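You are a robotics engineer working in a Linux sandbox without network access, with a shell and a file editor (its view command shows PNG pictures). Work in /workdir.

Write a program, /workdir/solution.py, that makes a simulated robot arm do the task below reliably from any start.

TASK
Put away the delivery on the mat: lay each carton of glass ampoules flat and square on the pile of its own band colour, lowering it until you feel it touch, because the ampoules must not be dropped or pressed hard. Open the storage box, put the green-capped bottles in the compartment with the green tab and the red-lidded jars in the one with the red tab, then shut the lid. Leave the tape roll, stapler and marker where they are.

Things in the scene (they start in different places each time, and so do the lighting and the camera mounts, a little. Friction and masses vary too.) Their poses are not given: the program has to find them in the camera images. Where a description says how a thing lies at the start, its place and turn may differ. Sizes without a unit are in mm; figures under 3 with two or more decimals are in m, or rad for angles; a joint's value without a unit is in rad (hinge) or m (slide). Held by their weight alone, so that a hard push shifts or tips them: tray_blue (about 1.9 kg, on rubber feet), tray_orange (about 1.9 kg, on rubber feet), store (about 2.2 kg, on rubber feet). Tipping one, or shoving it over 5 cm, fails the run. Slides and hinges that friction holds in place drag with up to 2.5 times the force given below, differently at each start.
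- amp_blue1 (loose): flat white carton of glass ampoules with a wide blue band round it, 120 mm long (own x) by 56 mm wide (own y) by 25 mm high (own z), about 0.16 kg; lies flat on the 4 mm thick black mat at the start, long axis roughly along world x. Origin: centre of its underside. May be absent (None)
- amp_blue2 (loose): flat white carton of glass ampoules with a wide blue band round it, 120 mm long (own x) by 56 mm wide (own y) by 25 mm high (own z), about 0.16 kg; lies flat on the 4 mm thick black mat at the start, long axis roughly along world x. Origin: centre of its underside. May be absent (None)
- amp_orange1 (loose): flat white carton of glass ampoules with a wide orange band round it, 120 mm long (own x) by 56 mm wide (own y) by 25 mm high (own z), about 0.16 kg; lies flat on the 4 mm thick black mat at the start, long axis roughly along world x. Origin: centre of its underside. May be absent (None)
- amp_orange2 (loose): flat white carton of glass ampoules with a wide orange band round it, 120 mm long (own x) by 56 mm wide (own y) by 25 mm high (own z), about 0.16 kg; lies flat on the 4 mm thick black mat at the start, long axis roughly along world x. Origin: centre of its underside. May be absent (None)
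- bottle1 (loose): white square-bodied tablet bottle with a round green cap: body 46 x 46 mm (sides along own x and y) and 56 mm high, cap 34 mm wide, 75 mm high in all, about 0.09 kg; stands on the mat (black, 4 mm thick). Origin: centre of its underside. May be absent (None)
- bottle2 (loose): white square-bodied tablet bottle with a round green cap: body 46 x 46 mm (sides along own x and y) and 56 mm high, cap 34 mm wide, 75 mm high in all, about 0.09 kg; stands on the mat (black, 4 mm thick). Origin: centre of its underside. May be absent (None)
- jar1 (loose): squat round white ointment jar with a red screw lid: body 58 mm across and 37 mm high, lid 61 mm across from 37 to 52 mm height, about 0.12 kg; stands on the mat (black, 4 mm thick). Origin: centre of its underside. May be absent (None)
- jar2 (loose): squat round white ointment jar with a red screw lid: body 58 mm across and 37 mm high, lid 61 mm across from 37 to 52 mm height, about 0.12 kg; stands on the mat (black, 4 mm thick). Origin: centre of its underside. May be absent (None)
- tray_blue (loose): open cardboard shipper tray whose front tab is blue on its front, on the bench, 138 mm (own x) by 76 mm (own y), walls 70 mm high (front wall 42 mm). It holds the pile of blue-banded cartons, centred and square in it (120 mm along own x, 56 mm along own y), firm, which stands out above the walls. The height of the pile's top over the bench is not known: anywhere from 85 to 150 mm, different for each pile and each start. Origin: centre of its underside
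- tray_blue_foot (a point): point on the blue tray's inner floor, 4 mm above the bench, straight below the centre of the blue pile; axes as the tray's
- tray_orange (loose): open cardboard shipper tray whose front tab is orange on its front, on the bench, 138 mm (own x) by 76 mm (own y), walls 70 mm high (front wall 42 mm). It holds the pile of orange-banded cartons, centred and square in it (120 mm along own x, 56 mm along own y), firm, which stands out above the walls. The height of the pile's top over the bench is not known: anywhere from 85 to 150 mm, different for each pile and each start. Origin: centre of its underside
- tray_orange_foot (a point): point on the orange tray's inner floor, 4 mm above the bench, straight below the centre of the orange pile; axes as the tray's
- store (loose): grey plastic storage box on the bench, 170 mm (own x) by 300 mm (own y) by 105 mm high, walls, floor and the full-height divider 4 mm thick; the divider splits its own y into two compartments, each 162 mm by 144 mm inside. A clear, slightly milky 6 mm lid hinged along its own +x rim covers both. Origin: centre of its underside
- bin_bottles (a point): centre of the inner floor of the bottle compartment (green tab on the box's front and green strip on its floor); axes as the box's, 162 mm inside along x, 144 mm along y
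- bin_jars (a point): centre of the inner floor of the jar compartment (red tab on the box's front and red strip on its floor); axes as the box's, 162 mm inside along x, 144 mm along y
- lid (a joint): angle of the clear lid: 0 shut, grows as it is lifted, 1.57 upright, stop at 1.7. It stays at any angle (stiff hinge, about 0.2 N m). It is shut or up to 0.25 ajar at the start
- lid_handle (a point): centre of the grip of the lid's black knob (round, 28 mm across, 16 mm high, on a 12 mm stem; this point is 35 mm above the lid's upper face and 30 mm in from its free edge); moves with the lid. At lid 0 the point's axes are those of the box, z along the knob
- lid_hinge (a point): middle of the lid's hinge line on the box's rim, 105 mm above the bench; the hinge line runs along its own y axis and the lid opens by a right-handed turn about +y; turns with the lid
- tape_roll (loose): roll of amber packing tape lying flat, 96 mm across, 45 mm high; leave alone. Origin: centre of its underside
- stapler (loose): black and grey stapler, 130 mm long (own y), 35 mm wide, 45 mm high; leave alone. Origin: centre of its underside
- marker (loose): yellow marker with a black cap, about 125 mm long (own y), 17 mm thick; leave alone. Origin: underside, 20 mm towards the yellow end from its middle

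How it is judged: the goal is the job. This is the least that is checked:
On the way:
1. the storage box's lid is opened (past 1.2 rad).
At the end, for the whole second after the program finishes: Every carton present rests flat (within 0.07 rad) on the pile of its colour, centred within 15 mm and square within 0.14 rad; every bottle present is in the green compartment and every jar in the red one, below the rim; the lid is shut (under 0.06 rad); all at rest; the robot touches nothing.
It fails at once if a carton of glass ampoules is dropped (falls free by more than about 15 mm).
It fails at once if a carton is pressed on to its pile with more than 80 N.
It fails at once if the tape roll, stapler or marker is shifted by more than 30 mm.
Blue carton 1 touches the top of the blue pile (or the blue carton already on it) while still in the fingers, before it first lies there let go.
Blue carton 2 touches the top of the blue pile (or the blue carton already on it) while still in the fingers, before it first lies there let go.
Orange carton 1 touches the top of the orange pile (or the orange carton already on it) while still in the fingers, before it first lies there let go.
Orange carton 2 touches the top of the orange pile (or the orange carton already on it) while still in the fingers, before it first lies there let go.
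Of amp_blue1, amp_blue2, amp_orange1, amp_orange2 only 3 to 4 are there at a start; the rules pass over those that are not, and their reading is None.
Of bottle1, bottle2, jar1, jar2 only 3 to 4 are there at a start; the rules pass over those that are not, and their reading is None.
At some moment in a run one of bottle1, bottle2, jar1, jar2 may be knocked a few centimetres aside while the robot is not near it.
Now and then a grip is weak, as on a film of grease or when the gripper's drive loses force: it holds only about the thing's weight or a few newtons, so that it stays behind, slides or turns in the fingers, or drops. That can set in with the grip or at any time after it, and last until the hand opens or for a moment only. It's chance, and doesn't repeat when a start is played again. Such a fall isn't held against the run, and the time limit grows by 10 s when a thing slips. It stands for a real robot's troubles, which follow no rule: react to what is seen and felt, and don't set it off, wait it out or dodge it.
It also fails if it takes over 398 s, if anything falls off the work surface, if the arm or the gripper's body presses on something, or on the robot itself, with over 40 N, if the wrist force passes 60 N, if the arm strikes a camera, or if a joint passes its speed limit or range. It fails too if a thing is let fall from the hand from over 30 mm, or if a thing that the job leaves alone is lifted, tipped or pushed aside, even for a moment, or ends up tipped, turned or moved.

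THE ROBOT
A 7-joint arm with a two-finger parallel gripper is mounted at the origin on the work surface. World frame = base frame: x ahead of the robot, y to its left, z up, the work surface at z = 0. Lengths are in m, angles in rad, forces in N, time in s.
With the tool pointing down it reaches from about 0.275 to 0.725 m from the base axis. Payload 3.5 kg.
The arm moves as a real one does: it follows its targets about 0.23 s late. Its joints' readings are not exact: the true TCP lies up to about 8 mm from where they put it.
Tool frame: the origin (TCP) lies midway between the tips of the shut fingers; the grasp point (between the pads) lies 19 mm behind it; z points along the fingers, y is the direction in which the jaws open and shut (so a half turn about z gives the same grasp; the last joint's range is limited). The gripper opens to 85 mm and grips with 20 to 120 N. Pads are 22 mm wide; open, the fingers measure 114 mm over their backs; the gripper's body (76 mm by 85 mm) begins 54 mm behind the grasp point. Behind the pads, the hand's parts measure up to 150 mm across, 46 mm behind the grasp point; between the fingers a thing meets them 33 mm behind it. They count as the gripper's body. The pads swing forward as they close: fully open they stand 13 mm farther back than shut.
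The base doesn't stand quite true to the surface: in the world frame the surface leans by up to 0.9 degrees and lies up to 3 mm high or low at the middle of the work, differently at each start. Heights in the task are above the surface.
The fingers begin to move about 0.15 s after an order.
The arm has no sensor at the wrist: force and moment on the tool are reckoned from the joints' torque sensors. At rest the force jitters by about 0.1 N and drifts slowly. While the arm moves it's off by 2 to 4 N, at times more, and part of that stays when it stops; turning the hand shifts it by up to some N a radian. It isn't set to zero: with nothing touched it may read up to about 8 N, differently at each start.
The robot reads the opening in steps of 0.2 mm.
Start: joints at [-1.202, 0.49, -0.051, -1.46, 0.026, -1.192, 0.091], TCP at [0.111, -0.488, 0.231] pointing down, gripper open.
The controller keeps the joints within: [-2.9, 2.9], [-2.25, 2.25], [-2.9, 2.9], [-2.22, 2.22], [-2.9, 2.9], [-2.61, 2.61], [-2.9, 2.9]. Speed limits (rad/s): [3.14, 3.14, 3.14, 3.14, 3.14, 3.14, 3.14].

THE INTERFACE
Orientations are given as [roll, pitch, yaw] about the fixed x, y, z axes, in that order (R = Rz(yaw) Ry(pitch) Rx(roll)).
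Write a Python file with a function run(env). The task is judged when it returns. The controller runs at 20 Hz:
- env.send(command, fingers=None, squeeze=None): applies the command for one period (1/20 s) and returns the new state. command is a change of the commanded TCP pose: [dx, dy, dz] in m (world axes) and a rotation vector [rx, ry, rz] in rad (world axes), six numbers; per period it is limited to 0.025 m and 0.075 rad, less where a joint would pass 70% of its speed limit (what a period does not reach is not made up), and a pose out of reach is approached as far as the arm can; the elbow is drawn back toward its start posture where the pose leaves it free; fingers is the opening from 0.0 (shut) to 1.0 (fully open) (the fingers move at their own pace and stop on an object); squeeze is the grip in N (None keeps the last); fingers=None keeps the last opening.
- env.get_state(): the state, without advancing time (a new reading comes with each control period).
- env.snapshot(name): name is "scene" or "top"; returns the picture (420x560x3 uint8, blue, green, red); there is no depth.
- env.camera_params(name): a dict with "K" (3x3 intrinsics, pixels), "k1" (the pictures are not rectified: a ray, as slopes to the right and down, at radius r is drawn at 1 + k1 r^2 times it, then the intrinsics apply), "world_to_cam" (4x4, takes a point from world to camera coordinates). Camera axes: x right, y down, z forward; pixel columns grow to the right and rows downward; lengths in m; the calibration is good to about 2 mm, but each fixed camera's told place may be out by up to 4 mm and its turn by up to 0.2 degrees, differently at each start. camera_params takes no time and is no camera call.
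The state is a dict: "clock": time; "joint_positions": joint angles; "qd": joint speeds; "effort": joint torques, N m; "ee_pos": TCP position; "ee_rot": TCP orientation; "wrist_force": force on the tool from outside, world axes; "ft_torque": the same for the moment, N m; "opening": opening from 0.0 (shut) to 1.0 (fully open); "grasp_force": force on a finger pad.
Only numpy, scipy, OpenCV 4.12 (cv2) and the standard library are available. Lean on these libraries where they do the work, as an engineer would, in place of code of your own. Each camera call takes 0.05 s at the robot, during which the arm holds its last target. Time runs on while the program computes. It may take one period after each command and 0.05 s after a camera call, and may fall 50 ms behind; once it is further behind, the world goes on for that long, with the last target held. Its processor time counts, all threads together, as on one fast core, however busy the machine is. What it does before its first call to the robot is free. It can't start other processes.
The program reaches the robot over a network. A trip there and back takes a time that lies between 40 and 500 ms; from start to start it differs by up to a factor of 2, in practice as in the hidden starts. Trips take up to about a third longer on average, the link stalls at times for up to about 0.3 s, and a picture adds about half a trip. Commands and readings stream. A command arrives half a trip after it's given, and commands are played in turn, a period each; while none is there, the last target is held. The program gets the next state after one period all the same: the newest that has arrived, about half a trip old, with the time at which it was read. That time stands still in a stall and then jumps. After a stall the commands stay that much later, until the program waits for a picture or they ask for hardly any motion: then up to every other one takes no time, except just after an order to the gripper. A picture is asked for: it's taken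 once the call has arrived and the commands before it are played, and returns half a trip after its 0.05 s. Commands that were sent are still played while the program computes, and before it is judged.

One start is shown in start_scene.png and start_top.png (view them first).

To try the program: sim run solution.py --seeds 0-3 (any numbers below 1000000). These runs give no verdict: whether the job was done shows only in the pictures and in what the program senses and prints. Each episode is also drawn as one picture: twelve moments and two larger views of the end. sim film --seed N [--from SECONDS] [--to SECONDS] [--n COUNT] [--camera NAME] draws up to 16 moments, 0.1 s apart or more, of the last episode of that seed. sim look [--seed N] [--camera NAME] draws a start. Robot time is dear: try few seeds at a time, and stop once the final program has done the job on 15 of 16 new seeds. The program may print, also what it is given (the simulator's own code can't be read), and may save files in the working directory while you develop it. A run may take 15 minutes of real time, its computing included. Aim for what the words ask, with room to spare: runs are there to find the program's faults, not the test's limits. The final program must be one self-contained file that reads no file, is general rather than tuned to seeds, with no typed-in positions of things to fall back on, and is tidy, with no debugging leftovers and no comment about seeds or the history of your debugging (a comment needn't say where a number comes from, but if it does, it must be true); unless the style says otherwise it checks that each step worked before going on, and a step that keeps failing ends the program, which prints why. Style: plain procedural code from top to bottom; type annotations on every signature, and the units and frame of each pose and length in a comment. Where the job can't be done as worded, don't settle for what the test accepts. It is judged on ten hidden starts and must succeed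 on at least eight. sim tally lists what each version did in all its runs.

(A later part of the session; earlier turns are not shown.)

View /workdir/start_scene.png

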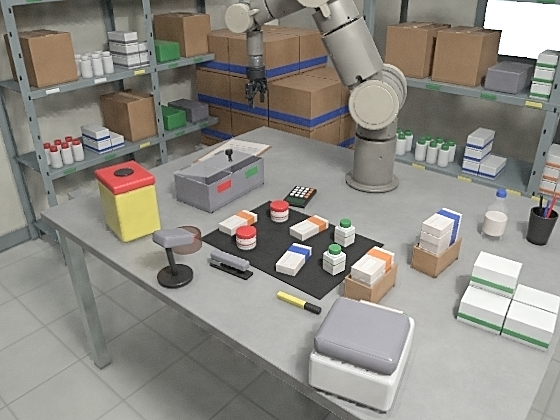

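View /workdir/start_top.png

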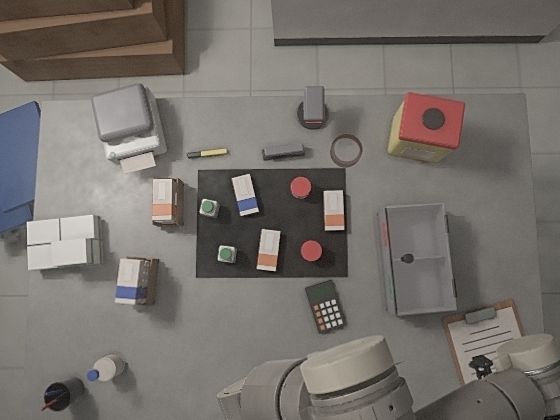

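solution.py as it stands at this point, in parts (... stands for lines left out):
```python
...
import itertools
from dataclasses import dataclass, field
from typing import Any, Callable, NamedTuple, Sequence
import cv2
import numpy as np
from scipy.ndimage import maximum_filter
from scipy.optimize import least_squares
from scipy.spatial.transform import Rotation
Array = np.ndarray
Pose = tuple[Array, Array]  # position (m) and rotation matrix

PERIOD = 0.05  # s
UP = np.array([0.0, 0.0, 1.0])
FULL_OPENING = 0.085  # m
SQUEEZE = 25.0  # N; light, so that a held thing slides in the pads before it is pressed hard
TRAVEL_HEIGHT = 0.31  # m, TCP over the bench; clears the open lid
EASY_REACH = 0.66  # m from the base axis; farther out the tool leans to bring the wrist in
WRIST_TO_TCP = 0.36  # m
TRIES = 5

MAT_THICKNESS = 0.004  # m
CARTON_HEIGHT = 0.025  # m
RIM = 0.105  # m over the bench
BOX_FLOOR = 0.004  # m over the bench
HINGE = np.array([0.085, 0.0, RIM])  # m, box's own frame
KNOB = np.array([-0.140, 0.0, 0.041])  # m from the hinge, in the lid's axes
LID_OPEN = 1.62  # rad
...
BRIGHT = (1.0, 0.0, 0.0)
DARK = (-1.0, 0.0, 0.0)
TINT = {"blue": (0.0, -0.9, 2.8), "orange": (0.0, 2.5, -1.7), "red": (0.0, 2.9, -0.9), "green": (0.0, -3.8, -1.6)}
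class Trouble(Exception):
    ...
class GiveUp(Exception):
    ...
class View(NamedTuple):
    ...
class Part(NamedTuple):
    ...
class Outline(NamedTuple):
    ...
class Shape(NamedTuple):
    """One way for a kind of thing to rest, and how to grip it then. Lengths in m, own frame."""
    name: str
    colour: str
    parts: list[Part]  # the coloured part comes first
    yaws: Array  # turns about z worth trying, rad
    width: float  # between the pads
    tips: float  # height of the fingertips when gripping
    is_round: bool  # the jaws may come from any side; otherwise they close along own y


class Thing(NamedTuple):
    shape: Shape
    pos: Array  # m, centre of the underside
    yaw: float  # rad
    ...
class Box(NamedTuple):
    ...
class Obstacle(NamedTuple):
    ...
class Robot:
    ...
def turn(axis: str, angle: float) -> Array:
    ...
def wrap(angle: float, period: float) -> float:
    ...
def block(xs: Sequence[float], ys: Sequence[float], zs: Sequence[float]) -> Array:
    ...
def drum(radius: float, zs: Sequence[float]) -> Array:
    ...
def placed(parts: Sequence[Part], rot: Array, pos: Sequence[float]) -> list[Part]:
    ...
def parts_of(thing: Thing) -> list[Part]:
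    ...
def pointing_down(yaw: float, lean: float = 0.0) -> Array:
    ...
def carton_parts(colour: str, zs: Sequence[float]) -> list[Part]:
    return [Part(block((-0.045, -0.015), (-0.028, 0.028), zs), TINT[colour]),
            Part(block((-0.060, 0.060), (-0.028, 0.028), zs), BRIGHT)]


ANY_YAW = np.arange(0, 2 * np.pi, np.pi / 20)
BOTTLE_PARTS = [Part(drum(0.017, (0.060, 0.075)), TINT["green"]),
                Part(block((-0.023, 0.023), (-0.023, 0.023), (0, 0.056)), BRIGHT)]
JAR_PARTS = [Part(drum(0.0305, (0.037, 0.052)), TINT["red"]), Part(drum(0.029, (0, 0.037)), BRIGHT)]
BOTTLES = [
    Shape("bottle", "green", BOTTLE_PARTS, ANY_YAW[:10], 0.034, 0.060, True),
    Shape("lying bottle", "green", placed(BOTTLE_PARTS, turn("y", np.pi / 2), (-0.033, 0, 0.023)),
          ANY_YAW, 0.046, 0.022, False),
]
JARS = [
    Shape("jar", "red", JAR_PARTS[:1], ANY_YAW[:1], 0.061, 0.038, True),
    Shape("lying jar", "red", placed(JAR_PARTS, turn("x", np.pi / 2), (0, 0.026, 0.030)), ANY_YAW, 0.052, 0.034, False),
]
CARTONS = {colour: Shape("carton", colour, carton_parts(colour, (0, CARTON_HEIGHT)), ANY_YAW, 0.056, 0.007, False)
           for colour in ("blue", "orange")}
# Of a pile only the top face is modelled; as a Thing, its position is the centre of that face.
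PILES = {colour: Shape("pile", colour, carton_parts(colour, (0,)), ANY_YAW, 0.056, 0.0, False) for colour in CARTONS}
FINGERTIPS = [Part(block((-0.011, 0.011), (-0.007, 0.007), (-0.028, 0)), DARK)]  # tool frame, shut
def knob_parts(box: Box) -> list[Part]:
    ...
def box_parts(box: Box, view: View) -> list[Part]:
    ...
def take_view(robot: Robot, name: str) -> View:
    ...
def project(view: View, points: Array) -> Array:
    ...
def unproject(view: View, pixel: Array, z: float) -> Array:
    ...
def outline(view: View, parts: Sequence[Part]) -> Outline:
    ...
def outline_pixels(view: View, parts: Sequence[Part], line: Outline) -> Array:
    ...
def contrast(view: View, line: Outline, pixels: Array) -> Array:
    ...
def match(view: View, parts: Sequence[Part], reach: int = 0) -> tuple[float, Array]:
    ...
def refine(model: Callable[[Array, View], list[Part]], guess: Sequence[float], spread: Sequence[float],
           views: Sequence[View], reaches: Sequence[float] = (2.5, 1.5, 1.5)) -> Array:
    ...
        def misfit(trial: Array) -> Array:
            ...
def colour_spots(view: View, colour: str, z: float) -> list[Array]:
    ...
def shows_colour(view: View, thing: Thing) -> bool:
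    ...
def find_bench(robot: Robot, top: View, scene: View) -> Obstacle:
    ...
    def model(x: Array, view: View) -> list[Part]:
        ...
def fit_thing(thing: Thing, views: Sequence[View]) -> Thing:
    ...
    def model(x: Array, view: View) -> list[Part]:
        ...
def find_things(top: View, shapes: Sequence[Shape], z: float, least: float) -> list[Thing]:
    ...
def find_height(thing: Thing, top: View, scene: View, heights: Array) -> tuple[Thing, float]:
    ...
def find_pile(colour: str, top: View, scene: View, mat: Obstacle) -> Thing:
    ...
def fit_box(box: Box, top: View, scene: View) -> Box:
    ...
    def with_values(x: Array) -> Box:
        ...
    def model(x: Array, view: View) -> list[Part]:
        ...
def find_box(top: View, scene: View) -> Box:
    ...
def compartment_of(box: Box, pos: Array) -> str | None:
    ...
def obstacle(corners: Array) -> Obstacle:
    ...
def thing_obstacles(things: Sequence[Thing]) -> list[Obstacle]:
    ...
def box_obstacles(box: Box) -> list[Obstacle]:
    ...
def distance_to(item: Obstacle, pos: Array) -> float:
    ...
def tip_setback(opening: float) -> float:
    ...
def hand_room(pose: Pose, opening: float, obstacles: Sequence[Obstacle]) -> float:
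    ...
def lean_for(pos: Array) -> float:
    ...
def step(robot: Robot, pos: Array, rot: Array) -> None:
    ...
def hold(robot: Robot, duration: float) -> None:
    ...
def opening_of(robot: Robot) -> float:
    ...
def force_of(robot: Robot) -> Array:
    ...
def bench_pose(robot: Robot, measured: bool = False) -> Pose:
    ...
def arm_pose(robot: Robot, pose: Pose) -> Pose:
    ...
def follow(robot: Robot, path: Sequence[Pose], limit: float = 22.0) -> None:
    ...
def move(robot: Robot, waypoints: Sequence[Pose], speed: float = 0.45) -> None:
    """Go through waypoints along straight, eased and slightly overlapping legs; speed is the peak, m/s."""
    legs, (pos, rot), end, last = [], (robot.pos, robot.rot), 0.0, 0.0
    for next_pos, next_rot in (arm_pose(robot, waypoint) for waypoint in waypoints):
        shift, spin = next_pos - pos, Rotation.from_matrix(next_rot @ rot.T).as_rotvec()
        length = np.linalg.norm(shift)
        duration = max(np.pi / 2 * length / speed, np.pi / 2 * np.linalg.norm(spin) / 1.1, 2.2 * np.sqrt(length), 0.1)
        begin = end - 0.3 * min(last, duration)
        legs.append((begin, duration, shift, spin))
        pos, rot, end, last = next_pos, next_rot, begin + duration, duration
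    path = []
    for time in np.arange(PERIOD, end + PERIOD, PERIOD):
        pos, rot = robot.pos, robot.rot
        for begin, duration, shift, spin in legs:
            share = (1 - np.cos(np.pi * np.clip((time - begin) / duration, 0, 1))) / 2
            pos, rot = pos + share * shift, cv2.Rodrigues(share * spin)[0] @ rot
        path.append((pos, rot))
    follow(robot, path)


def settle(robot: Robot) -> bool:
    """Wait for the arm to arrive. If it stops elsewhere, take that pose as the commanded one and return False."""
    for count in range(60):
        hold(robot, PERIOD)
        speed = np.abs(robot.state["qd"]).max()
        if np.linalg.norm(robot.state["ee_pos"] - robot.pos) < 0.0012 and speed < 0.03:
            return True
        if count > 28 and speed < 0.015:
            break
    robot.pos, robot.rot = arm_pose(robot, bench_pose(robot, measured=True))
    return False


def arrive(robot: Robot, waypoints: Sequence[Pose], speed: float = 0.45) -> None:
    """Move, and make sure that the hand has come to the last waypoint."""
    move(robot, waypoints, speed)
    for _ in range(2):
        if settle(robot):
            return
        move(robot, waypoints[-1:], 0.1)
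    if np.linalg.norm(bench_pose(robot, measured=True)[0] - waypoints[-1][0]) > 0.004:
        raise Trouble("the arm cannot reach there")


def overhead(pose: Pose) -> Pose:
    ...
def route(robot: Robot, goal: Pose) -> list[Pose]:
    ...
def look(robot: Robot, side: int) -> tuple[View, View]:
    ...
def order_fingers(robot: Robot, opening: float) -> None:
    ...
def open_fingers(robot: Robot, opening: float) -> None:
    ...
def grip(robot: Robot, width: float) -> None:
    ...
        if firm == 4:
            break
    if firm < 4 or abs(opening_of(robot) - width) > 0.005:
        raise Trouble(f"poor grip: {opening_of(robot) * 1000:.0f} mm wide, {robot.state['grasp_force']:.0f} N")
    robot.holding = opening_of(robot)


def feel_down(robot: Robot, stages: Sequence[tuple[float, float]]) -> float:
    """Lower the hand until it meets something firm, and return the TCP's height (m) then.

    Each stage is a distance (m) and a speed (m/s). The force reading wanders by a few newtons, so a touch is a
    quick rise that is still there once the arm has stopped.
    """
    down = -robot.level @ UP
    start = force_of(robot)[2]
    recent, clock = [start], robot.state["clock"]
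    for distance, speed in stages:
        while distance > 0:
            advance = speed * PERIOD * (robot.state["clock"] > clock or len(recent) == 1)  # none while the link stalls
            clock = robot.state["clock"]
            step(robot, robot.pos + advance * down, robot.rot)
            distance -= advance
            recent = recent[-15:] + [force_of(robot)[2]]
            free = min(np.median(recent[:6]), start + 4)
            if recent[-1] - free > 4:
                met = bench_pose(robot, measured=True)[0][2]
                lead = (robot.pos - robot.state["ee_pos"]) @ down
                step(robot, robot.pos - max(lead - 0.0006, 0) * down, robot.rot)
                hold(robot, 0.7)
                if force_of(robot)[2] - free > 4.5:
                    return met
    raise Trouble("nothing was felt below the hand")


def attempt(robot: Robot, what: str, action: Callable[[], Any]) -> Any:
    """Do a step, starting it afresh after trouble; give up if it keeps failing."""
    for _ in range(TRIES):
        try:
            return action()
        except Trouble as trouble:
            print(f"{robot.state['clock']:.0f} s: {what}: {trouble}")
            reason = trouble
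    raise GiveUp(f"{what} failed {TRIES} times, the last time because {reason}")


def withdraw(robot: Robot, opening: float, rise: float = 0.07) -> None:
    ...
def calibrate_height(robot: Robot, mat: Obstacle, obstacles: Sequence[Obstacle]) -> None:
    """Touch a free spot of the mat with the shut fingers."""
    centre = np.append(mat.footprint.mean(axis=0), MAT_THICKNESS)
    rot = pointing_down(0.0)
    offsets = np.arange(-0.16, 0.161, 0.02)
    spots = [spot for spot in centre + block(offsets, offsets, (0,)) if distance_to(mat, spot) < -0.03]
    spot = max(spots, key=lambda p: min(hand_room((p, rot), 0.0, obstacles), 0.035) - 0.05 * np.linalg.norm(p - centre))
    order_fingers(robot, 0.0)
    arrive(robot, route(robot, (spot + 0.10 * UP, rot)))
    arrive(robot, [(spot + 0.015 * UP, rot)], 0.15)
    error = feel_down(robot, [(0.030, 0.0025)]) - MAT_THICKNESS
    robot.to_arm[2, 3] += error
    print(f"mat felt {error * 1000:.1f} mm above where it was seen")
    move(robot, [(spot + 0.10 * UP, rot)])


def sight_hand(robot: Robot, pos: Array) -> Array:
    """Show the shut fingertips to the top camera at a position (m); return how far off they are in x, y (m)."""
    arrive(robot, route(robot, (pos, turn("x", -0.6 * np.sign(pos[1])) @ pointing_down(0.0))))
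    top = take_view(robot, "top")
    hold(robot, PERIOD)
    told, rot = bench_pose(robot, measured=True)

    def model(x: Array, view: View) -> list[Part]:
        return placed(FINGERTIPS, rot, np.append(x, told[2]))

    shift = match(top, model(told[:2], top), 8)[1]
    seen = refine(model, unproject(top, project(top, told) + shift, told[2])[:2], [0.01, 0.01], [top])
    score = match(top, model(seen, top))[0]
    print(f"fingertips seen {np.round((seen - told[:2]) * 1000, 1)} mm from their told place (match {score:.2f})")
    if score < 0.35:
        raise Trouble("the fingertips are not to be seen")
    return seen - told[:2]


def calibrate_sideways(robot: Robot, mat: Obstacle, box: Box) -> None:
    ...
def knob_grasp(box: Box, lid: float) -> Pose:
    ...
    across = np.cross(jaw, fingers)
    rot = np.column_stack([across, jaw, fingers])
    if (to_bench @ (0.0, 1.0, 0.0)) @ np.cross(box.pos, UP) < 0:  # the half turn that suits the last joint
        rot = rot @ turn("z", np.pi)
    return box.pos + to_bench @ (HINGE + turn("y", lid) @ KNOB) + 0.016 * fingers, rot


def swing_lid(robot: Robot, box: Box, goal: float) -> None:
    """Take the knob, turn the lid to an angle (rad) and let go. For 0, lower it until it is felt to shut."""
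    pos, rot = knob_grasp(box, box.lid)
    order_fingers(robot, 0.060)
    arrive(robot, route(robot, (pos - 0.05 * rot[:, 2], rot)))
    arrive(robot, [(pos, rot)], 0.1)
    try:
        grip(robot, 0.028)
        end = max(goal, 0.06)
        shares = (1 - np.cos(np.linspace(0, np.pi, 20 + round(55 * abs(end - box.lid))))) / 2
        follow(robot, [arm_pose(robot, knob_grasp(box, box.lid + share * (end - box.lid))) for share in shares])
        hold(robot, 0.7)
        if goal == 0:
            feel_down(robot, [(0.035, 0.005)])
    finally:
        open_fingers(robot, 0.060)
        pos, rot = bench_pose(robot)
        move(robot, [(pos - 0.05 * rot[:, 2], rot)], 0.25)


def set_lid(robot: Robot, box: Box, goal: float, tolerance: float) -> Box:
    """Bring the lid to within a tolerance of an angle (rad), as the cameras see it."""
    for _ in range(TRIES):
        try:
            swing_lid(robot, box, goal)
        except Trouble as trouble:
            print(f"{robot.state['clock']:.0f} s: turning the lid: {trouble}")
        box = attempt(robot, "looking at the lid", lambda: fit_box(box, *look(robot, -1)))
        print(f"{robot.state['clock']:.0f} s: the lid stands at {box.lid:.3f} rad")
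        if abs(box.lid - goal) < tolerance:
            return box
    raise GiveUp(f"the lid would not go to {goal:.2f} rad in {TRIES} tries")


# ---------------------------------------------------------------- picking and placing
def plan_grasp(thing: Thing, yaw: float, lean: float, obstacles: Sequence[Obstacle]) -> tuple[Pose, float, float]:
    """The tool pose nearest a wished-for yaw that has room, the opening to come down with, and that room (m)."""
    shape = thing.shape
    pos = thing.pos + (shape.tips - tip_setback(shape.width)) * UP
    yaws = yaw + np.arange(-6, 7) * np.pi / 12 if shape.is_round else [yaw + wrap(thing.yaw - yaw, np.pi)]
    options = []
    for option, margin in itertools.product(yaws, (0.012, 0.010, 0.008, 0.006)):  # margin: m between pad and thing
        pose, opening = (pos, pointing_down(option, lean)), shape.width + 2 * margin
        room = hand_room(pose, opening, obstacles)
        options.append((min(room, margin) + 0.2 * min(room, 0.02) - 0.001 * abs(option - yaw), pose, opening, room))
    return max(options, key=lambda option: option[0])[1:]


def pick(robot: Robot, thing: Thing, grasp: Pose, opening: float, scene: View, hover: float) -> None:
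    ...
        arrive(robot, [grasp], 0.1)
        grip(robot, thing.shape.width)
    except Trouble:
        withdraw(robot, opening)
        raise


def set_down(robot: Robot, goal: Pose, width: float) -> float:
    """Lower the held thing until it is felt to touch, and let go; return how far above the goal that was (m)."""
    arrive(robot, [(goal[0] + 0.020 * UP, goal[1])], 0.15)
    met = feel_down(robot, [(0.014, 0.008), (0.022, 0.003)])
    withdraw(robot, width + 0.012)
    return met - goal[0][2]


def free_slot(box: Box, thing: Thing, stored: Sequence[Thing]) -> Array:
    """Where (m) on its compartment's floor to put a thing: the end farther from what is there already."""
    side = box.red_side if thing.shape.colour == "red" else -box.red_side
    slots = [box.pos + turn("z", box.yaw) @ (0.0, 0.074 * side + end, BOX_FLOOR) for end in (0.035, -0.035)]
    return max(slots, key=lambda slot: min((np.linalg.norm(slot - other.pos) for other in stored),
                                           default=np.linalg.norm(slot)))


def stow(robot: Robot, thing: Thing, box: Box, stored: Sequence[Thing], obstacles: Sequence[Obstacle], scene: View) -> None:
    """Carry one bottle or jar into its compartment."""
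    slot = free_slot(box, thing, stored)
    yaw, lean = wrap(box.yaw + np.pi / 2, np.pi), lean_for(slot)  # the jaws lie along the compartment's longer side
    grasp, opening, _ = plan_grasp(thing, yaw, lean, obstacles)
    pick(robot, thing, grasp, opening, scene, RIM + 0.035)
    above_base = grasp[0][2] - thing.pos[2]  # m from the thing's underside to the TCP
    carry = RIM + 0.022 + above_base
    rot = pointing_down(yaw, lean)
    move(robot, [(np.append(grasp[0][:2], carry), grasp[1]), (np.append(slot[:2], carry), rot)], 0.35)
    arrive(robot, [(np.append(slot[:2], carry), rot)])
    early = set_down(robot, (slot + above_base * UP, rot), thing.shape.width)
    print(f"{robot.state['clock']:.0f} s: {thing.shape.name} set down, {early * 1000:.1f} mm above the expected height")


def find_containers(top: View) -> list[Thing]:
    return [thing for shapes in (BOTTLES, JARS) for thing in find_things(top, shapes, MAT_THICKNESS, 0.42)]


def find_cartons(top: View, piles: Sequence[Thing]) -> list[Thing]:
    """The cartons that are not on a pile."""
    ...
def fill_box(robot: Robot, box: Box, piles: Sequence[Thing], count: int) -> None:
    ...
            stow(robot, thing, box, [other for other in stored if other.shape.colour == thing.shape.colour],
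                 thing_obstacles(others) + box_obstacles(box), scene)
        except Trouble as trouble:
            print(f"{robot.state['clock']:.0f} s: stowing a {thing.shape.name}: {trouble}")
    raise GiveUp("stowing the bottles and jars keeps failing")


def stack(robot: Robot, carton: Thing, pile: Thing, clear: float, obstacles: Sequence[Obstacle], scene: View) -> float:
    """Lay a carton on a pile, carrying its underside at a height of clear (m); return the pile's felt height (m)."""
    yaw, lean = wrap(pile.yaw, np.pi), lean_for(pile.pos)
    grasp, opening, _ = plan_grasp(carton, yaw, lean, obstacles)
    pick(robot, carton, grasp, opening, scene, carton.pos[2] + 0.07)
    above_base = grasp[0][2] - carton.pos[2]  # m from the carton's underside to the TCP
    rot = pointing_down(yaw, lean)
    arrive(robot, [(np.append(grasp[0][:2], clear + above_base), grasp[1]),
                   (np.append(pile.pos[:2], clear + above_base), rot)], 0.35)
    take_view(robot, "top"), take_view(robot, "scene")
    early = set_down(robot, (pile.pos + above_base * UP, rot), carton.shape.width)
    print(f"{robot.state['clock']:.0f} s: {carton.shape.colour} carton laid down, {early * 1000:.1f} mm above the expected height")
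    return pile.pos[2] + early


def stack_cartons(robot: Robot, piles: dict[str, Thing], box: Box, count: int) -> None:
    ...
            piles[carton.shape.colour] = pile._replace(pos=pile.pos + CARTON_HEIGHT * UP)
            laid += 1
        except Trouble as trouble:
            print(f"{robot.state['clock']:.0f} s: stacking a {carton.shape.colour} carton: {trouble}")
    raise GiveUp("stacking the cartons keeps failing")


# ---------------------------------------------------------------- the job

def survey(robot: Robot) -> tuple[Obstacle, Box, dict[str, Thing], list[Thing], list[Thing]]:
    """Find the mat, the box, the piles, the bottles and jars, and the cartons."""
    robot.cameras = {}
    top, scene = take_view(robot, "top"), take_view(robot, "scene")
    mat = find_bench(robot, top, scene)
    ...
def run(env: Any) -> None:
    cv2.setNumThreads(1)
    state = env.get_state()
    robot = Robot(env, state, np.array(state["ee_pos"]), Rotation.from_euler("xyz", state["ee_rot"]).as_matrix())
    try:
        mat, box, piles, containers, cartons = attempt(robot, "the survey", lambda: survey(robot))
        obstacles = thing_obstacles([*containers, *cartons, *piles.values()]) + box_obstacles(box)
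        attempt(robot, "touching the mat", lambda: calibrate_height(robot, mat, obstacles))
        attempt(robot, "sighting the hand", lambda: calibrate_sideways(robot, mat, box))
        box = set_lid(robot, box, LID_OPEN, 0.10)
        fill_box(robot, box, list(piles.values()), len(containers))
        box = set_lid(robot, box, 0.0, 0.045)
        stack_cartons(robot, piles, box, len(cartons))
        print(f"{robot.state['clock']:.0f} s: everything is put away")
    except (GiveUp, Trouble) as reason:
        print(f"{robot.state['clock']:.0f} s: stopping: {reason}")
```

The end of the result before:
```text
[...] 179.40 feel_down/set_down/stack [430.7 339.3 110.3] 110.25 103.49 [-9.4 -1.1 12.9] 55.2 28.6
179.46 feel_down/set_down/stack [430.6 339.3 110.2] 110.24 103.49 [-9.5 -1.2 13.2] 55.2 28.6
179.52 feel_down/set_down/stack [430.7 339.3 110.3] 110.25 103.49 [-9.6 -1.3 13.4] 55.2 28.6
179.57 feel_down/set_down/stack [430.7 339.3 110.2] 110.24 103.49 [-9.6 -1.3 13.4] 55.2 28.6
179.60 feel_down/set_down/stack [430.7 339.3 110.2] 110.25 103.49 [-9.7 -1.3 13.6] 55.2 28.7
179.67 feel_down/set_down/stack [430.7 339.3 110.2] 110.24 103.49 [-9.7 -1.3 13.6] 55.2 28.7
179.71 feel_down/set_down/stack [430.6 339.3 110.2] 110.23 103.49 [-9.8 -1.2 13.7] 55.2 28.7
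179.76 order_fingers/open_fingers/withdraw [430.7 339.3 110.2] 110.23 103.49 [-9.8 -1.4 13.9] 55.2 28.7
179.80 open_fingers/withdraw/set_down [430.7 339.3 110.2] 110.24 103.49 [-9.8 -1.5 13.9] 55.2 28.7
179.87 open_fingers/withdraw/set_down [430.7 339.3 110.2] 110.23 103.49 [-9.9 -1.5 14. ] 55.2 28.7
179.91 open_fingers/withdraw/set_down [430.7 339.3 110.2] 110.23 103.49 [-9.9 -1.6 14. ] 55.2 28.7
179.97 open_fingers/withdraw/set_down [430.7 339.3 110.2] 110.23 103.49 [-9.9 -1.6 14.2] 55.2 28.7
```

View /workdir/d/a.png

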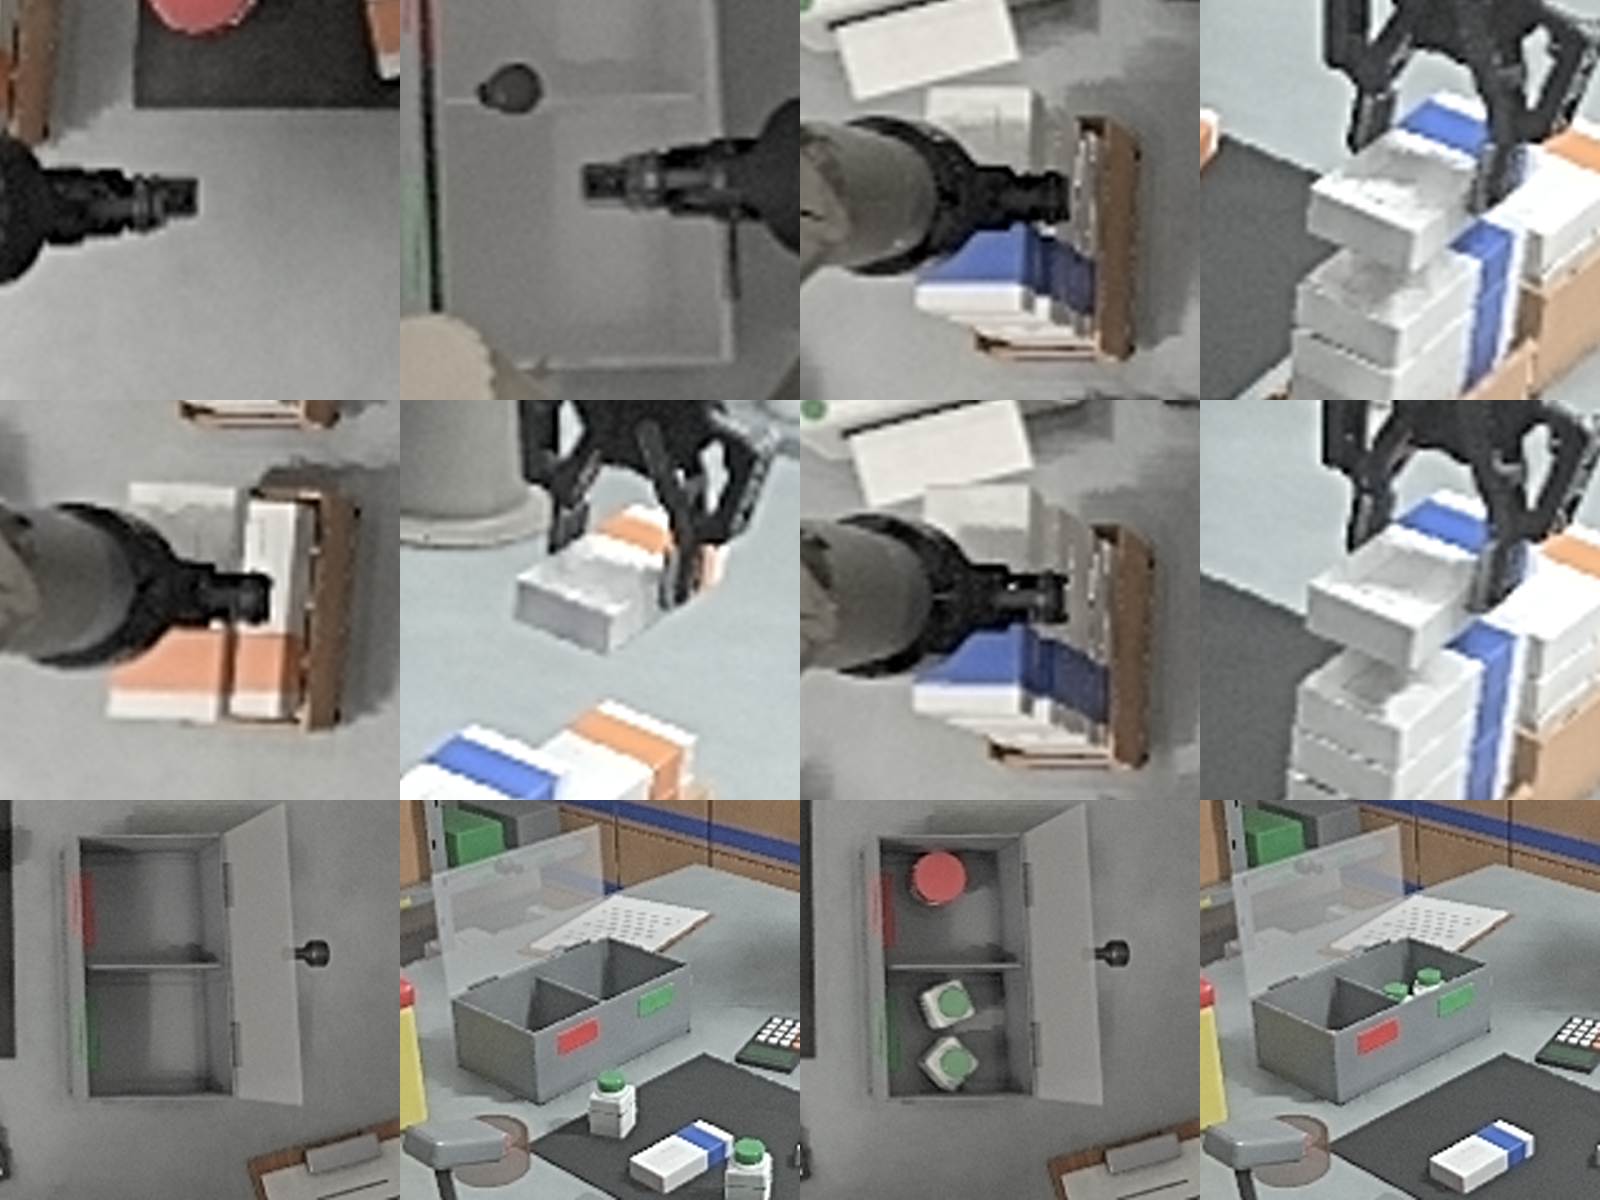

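```bash
cd /workdir; python3 - <<'E'
s=open('solution.py').read()
def rep(a,b,n=1):
    global s
    assert s.count(a)>=1,a
    s=s.replace(a,b)
def between(a,b,new):
    global s
    i=s.index(a);j=s.index(b,i); s=s[:i]+new+s[j:]
rep("TRAVEL_HEIGHT = 0.31","TRAVEL_HEIGHT = 0.32")
rep("    is_round: bool  # the jaws may come from any side; otherwise they close along own y","    jaw_step: float  # rad; the jaws close along own y, or turned from it by a multiple of this")
rep("0.034, 0.060, True)","0.034, 0.060, np.pi / 2)");rep("0.061, 0.038, True)","0.061, 0.038, np.pi / 12)");rep(", False)",", np.pi)")
rep("    yaws = yaw + np.arange(-6, 7) * np.pi / 12 if shape.is_round else [yaw + wrap(thing.yaw - yaw, np.pi)]\n",
    "    yaws = [yaw + wrap(thing.yaw + spin - yaw, np.pi) for spin in np.arange(0, np.pi - 0.01, shape.jaw_step)]\n")
rep('''        duration = max(np.pi / 2 * length / speed, np.pi / 2 * np.linalg.norm(spin) / 1.1, 2.2 * np.sqrt(length), 0.1)
''','''        angle = np.linalg.norm(spin)
        swing = abs(np.angle(complex(*next_pos[:2]) / complex(*pos[:2])))  # rad about the base axis
        duration = max(np.pi / 2 * max(length / speed, angle / 1.1, (angle + swing) / 1.4), 2.2 * np.sqrt(length), 0.1)
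''')
between("def settle(","def arrive(",'''def settle(robot: Robot) -> bool:
    """Wait for the arm to arrive. If it stops elsewhere, take that pose as the commanded one and return False."""
    track = []
    while len(track) < 60:
        hold(robot, PERIOD)
        pos, rot = arm_pose(robot, bench_pose(robot, measured=True))
        track.append(pos)
        gap, twist = np.linalg.norm(pos - robot.pos), Rotation.from_matrix(rot @ robot.rot.T).magnitude()
        if gap < 0.0015 and twist < 0.01:
            return True
        if len(track) > 26 and np.linalg.norm(pos - track[-10]) < 0.0004:
            break
    robot.pos, robot.rot = pos, rot
    return False


''')
between("def feel_down(","def attempt(",'''def feel_down(robot: Robot, stages: Sequence[tuple[float, float]]) -> float | None:
    """Lower the hand until it meets something firm; return the TCP's height (m) then, or None if nothing came.

    Each stage is a distance (m) and a speed (m/s). The force reading wanders by a few newtons, so the hand stops
    at a quick rise, and that is a touch if a clear push is still there once the arm is at rest.
    """
    down = -robot.level @ UP
    start = force_of(robot)[2]
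    recent, clock = [start], -1.0
    for distance, speed in stages:
        while distance > 0:
            advance = speed * PERIOD * (robot.state["clock"] > clock)  # none while the link stalls
            clock = robot.state["clock"]
            step(robot, robot.pos + advance * down, robot.rot)
            distance -= advance
            recent = recent[-15:] + [force_of(robot)[2]]
            free = min(np.median(recent[:6]), start + 3)
            if recent[-1] - free > 4:
                lead = (robot.pos - robot.state["ee_pos"]) @ down
                step(robot, robot.pos - max(lead - 0.0007, 0) * down, robot.rot)
                hold(robot, 0.6)
                if force_of(robot)[2] - free > 8:
                    return bench_pose(robot, measured=True)[0][2]
                recent = [force_of(robot)[2]]
    return None


''')
rep('''    error = feel_down(robot, [(0.030, 0.0025)]) - MAT_THICKNESS
    robot.to_arm[2, 3] += error
    print(f"mat felt {error * 1000:.1f} mm above where it was seen")
    move(robot, [(spot + 0.10 * UP, rot)])
''','''    met = feel_down(robot, [(0.032, 0.003)])
    move(robot, [(spot + 0.10 * UP, rot)])
    if met is None:
        raise Trouble("the mat was not felt")
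    robot.to_arm[2, 3] += met - MAT_THICKNESS
    report(robot, f"mat felt {(met - MAT_THICKNESS) * 1000:.1f} mm above where it was seen")
''')
rep('''def attempt(''','''def report(robot: Robot, text: str) -> None:
    print(f"{robot.state['clock']:3.0f} s: {text}")


def attempt(''')
import re
s=re.sub(r'''print\(f"\{robot.state\['clock'\]:.0f\} s: (.*)\)''',r'report(robot, f"\1)',s)
rep('print(f"fingertips','report(robot, f"fingertips')
rep('f"everything is put away"','"everything is put away"')
between("def swing_lid(","def set_lid(",'''def swing_lid(robot: Robot, box: Box, goal: float) -> None:
    """Take the knob, turn the lid to an angle (rad) and let go. For 0, lower it until it is felt to shut."""
    pos, rot = knob_grasp(box, box.lid)
    order_fingers(robot, 0.060)
    arrive(robot, route(robot, (pos - 0.08 * rot[:, 2], rot)))
    arrive(robot, [(pos, rot)], 0.1)
    hold(robot, 0.2)
    free, give = force_of(robot), np.zeros(3)  # give: m by which the hand has yielded from the planned arc
    try:
        grip(robot, 0.028)
        end = max(goal, 0.07)
        shares = (1 - np.cos(np.linspace(0, np.pi, 20 + round(65 * abs(end - box.lid))))) / 2
        for lid in box.lid + np.append(shares, np.ones(12)) * (end - box.lid):
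            load = force_of(robot) - free
            if np.linalg.norm(load) > 30:
                raise Trouble("the lid resists")
            along = turn("z", box.yaw) @ np.cross((0, 1, 0), turn("y", lid) @ KNOB) / np.linalg.norm(KNOB)
            across = load - (load @ along) * along
            give += 0.00015 * PERIOD * (across - np.clip(across, -2, 2))  # 0.15 mm/s for each N beyond the noise
            pos, rot = knob_grasp(box, lid)
            step(robot, *arm_pose(robot, (pos + give, rot)))
        if goal == 0 and feel_down(robot, [(0.035, 0.004)]) is None:
            raise Trouble("it was not felt to shut")
    finally:
        open_fingers(robot, 0.060)
        pos, rot = bench_pose(robot)
        move(robot, [(pos - 0.08 * rot[:, 2], rot)], 0.25)


''')
between("def set_down(","def free_slot(",'''def set_down(robot: Robot, goal: Pose, width: float) -> None:
    """Lower the held thing, of a width (m), until it is felt to touch near a goal pose, and let go."""
    arrive(robot, [(goal[0] + 0.020 * UP, goal[1])], 0.15)
    met = feel_down(robot, [(0.013, 0.006), (0.022, 0.003)])
    if met is None:  # the hand is well below the goal, so the thing stands there and the pads slide along it
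        report(robot, "it slid in the fingers as it was set down")
    else:
        report(robot, f"touch felt {(met - goal[0][2]) * 1000:.1f} mm above the expected height")
    withdraw(robot, width + 0.012)


def deliver(robot: Robot, grasp: Pose, goal: Pose, height: float) -> None:
    """Carry the held thing at a TCP height (m) and set it down; if it cannot get there, put it back."""
    width = robot.holding
    start, end = ((np.append(pos[:2], height), rot) for pos, rot in (grasp, goal))
    try:
        arrive(robot, [start, end], 0.35)
        set_down(robot, goal, width)
    except Trouble:
        if robot.holding:
            pos, rot = bench_pose(robot)
            arrive(robot, [(np.append(pos[:2], height), rot), start], 0.2)
            set_down(robot, grasp, width)
        raise


''')
between("    carry = RIM + 0.022","def find_containers",'''    deliver(robot, grasp, (slot + above_base * UP, pointing_down(yaw, lean)), RIM + 0.022 + above_base)


''')
rep('''        try:
            stow(''','''        report(robot, f"stowing a {thing.shape.name}")
        try:
            stow(''')
rep('f"stowing a {thing.shape.name}: {trouble}"','str(trouble)')
between("def stack(","# ---------------------------------------------------------------- the job",'''def stack(robot: Robot, carton: Thing, seat: Thing, clear: float, obstacles: Sequence[Obstacle], scene: View) -> None:
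    """Lay a carton on the face of a pile, carrying its underside at a height of clear (m)."""
    yaw, lean = wrap(seat.yaw, np.pi), lean_for(seat.pos)
    grasp, opening, _ = plan_grasp(carton, yaw, lean, obstacles)
    pick(robot, carton, grasp, opening, scene, carton.pos[2] + 0.06)
    above_base = grasp[0][2] - carton.pos[2]  # m from the carton's underside to the TCP
    deliver(robot, grasp, (seat.pos + above_base * UP, pointing_down(yaw, lean)), clear + above_base)


def raised(pile: Thing, layers: int) -> Thing:
    return pile._replace(pos=pile.pos + layers * CARTON_HEIGHT * UP)


def inspect_pile(pile: Thing, expected: int, top: View, scene: View) -> tuple[int, Thing]:
    """How many cartons have been added to a pile, and its top face as it lies now.

    The expected number stands where the scene camera cannot see the top.
    """
    faces = [face for face in find_things(top, [pile.shape], raised(pile, expected).pos[2], 0.33)
             if np.linalg.norm(face.pos[:2] - pile.pos[:2]) < 0.05]
    if not faces:
        raise Trouble(f"the top of the {pile.shape.colour} pile is not to be seen")
    pixel = project(top, faces[0].pos)
    trials = [faces[0]._replace(pos=unproject(top, pixel, raised(pile, layers).pos[2])) for layers in range(3)]
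    scores = [match(scene, parts_of(trial), 1)[0] for trial in trials]
    layers = int(np.argmax(scores)) if max(scores) > 0.4 else expected
    return layers, fit_thing(trials[layers], [top])


def stack_cartons(robot: Robot, piles: dict[str, Thing], box: Box, counts: dict[str, int]) -> None:
    """Lay the cartons on their piles, nearest first, until all are seen to lie there centred and square."""
    side = -1
    for _ in range(sum(counts.values()) + TRIES + 1):
        top, scene = look(robot, side)
        side = 1
        try:
            loose = find_cartons(top, list(piles.values()))
            layers, faces, jobs = {}, {}, []
            for colour, pile in piles.items():
                left = sum(carton.shape.colour == colour for carton in loose)
                layers[colour], face = inspect_pile(pile, max(counts[colour] - left, 0), top, scene)
                faces[colour] = face
                shift, twist = np.linalg.norm(face.pos[:2] - pile.pos[:2]), abs(wrap(face.yaw - pile.yaw, np.pi))
                if layers[colour]:
                    report(robot, f"{colour} pile: {layers[colour]} added, top {shift * 1000:.1f} mm and {twist:.3f} rad off")
                    if shift > 0.007 or twist > 0.06:
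                        jobs.append((raised(face, -1)._replace(shape=CARTONS[colour]), raised(pile, layers[colour] - 1)))
            jobs += sorted(((carton, raised(piles[carton.shape.colour], layers[carton.shape.colour])) for carton in loose),
                           key=lambda job: np.linalg.norm(job[0].pos - job[1].pos))
            if not jobs and layers == counts:
                return
            if not jobs:
                raise Trouble("a carton cannot be found")
            carton, seat = jobs[0]
            others = [other for other in loose if other is not carton]
            others += [face for face in faces.values() if np.linalg.norm(face.pos[:2] - carton.pos[:2]) > 0.01]
            on_pile = np.linalg.norm(carton.pos - seat.pos) < 0.06
            clear = seat.pos[2] + 0.020 if on_pile else max(face.pos[2] for face in faces.values()) + 0.025
            report(robot, f"{'straightening' if on_pile else 'stacking'} a carton with a {carton.shape.colour} band")
            stack(robot, carton, seat, clear, thing_obstacles(others) + box_obstacles(box), scene)
        except Trouble as trouble:
            report(robot, str(trouble))
    raise GiveUp("stacking the cartons keeps failing")


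''')
rep("stack_cartons(robot, piles, box, len(cartons))","stack_cartons(robot, piles, box, {colour: sum(c.shape.colour == colour for c in cartons) for colour in piles})")
open('solution.py','w').write(s)
w=open('wrap.txt').read()
w=w.replace("'/workdir/d/run_last.pkl'","name").replace("    log, pics = [], []","    log, pics = [], []\n    name = '/workdir/d/r%d.pkl' % (abs(env.camera_params('top')['world_to_cam'][0,3])*1e7); print(name)")
open('wrap.txt','w').write(w)
E
cat > dev.sh <<'E'
#!/bin/bash
cd /workdir; cat ${SRC:-solution.py} wrap.txt > dev.py
sim run dev.py --seeds $1 > d/out.txt 2>&1; cat d/out.txt >> d/all.txt
awk '/^seed [0-9]+:/{s=$2;sub(":","",s)} /\/workdir\/d\/r[0-9]+.pkl/{system("mv "$1" /workdir/d/run"s".pkl");next} {print}' d/out.txt
E
time ./dev.sh 1-4
```

```text
seed 1: ran (293.92 s, 12.86 s of it while the program computed)
  peaks (forces smoothed over 0.04 s; joint_speed as a share of its limit): {'wrist_N': 34.61, 'joint_speed': 0.51}
  printed:
     17 s: mat felt 1.8 mm above where it was seen
     21 s: fingertips seen [-5.9 11.9] mm from their told place (match 0.50)
     26 s: fingertips seen [3.9 9.4] mm from their told place (match 0.45)
     43 s: the lid stands at 1.606 rad
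     45 s: stowing a bottle
     63 s: touch felt 2.1 mm above the expected height
     66 s: stowing a bottle
     75 s: it slipped out of the fingers
     78 s: stowing a bottle
     88 s: it slipped out of the fingers
     91 s: stowing a bottle
    109 s: touch felt 2.6 mm above the expected height
    112 s: stowing a jar
    130 s: touch felt 2.6 mm above the expected height
    133 s: stowing a jar
    152 s: touch felt 3.3 mm above the expected height
    178 s: the lid stands at 0.001 rad
    180 s: stacking a carton with a orange band
    197 s: touch felt -0.2 mm above the expected height
    200 s: orange pile: 1 added, top 1.1 mm and 0.002 rad off
    200 s: stacking a carton with a orange band
    217 s: touch felt -0.4 mm above the expected height
    220 s: orange pile: 2 added, top 0.7 mm and 0.009 rad off
    220 s: stacking a carton with a blue band
    239 s: touch felt -1.1 mm above the expected height
    243 s: blue pile: 1 added, top 2.3 mm and 0.011 rad off
    243 s: orange pile: 2 added, top 0.7 mm and 0.009 rad off
    243 s: stacking a carton with a blue band
    262 s: touch felt 0.1 mm above the expected height
    263 s: the hand ran into something
    267 s: blue pile: 1 added, top 2.3 mm and 0.009 rad off
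    267 s: orange pile: 2 added, top 0.8 mm and 0.010 rad off
    267 s: stacking a carton with a blue band
    287 s: touch felt -2.1 mm above the expected height
    291 s: blue pile: 2 added, top 2.7 mm and 0.009 rad off
    291 s: orange pile: 2 added, top 0.8 mm and 0.009 rad off
    291 s: everything is put away
seed 2: ran (301.12 s, 11.14 s of it while the program computed)
  peaks (forces smoothed over 0.04 s; joint_speed as a share of its limit): {'wrist_N': 37.97, 'joint_speed': 0.56}
  printed:
     17 s: mat felt 1.5 mm above where it was seen
     21 s: fingertips seen [3.6 1.3] mm from their told place (match 0.47)
     26 s: fingertips seen [7.4 0.8] mm from their told place (match 0.50)
     43 s: the lid stands at 1.608 rad
     45 s: stowing a bottle
     62 s: touch felt 4.7 mm above the expected height
     65 s: stowing a jar
     82 s: touch felt 3.9 mm above the expected height
     86 s: stowing a jar
    104 s: touch felt 4.8 mm above the expected height
    131 s: the lid stands at -0.006 rad
    133 s: stacking a carton with a blue band
    151 s: touch felt -0.5 mm above the expected height
    155 s: blue pile: 1 added, top 4.3 mm and 0.004 rad off
    155 s: stacking a carton with a blue band
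    177 s: touch felt -9.8 mm above the expected height
    180 s: blue pile: 2 added, top 4.1 mm and 0.008 rad off
    180 s: stacking a carton with a orange band
    199 s: touch felt -2.1 mm above the expected height
    203 s: blue pile: 2 added, top 3.9 mm and 0.007 rad off
    203 s: orange pile: 1 added, top 6.6 mm and 0.008 rad off
    203 s: stacking a carton with a orange band
    222 s: touch felt 0.4 mm above the expected height
    223 s: the hand ran into something
    227 s: blue pile: 2 added, top 3.9 mm and 0.006 rad off
    227 s: orange pile: 1 added, top 6.7 mm and 0.008 rad off
    227 s: stacking a carton with a orange band
    246 s: touch felt 0.6 mm above the expected height
    247 s: the hand ran into something
    250 s: blue pile: 2 added, top 3.9 mm and 0.004 rad off
    250 s: orange pile: 1 added, top 6.7 mm and 0.005 rad off
    250 s: stacking a carton with a orange band
    270 s: touch felt 0.5 mm above the expected height
    271 s: the hand ran into something
    275 s: blue pile: 2 added, top 3.9 mm and 0.004 rad off
    275 s: orange pile: 1 added, top 6.8 mm and 0.007 rad off
    275 s: stacking a carton with a orange band
    295 s: touch felt -3.8 mm above the expected height
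    298 s: blue pile: 2 added, top 3.9 mm and 0.003 rad off
    298 s: orange pile: 2 added, top 6.4 mm and 0.009 rad off
    298 s: everything is put away
seed 3: ran (202.08 s, 7.04 s of it while the program computed)
  peaks (forces smoothed over 0.04 s; joint_speed as a share of its limit): {'wrist_N': 35.62, 'joint_speed': 0.53}
  printed:
     18 s: mat felt -0.7 mm above where it was seen
     21 s: fingertips seen [-3.1  2.5] mm from their told place (match 0.52)
     26 s: fingertips seen [ 4.8 -0.7] mm from their told place (match 0.49)
     43 s: the lid stands at 1.588 rad
     45 s: stowing a bottle
     62 s: touch felt 0.8 mm above the expected height
     66 s: stowing a bottle
     84 s: touch felt 0.7 mm above the expected height
     87 s: stowing a jar
    108 s: touch felt 4.7 mm above the expected height
    134 s: the lid stands at -0.008 rad
    136 s: stacking a carton with a orange band
    153 s: touch felt -0.1 mm above the expected height
    156 s: orange pile: 1 added, top 1.3 mm and 0.008 rad off
    156 s: stacking a carton with a blue band
    174 s: touch felt -0.3 mm above the expected height
    178 s: blue pile: 1 added, top 0.6 mm and 0.006 rad off
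    178 s: orange pile: 1 added, top 1.3 mm and 0.006 rad off
    178 s: stacking a carton with a orange band
    196 s: touch felt -0.7 mm above the expected height
    199 s: blue pile: 1 added, top 0.6 mm and 0.005 rad off
    199 s: orange pile: 2 added, top 1.3 mm and 0.004 rad off
    199 s: everything is put away
seed 4: ran (235.42 s, 8.88 s of it while the program computed)
  peaks (forces smoothed over 0.04 s; joint_speed as a share of its limit): {'wrist_N': 35.35, 'joint_speed': 0.52}
  printed:
     16 s: touching the mat: the hand ran into something
     27 s: mat felt 4.6 mm above where it was seen
     31 s: fingertips seen [-4.3  5.3] mm from their told place (match 0.36)
     36 s: fingertips seen [1.8 1.3] mm from their told place (match 0.65)
     53 s: the lid stands at 1.568 rad
     55 s: stowing a bottle
     72 s: touch felt 0.6 mm above the expected height
     76 s: stowing a bottle
     94 s: touch felt 2.1 mm above the expected height
     98 s: stowing a jar
    115 s: touch felt 2.3 mm above the expected height
    119 s: stowing a jar
    138 s: touch felt 2.1 mm above the expected height
    164 s: the lid stands at -0.005 rad
    165 s: stacking a carton with a orange band
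    183 s: touch felt -2.2 mm above the expected height
    187 s: orange pile: 1 added, top 2.5 mm and 0.008 rad off
    187 s: stacking a carton with a blue band
    206 s: touch felt -2.7 mm above the expected height
    209 s: blue pile: 1 added, top 2.4 mm and 0.004 rad off
    209 s: orange pile: 1 added, top 2.6 mm and 0.009 rad off
    209 s: stacking a carton with a orange band
    229 s: touch felt -4.3 mm above the expected height
    232 s: blue pile: 1 added, top 2.4 mm and 0.003 rad off
    232 s: orange pile: 2 added, top 2.7 mm and 0.007 rad off
    232 s: everything is put away
seed 1 drawn, picture: /workdir/pics/film_19_1.png
seed 2 drawn, picture: /workdir/pics/film_19_2.png
seed 3 drawn, picture: /workdir/pics/film_19_3.png
seed 4 drawn, picture: /workdir/pics/film_19_4.png
4 run

real	7m2.684s
user	0m0.066s
sys	0m0.022s
```

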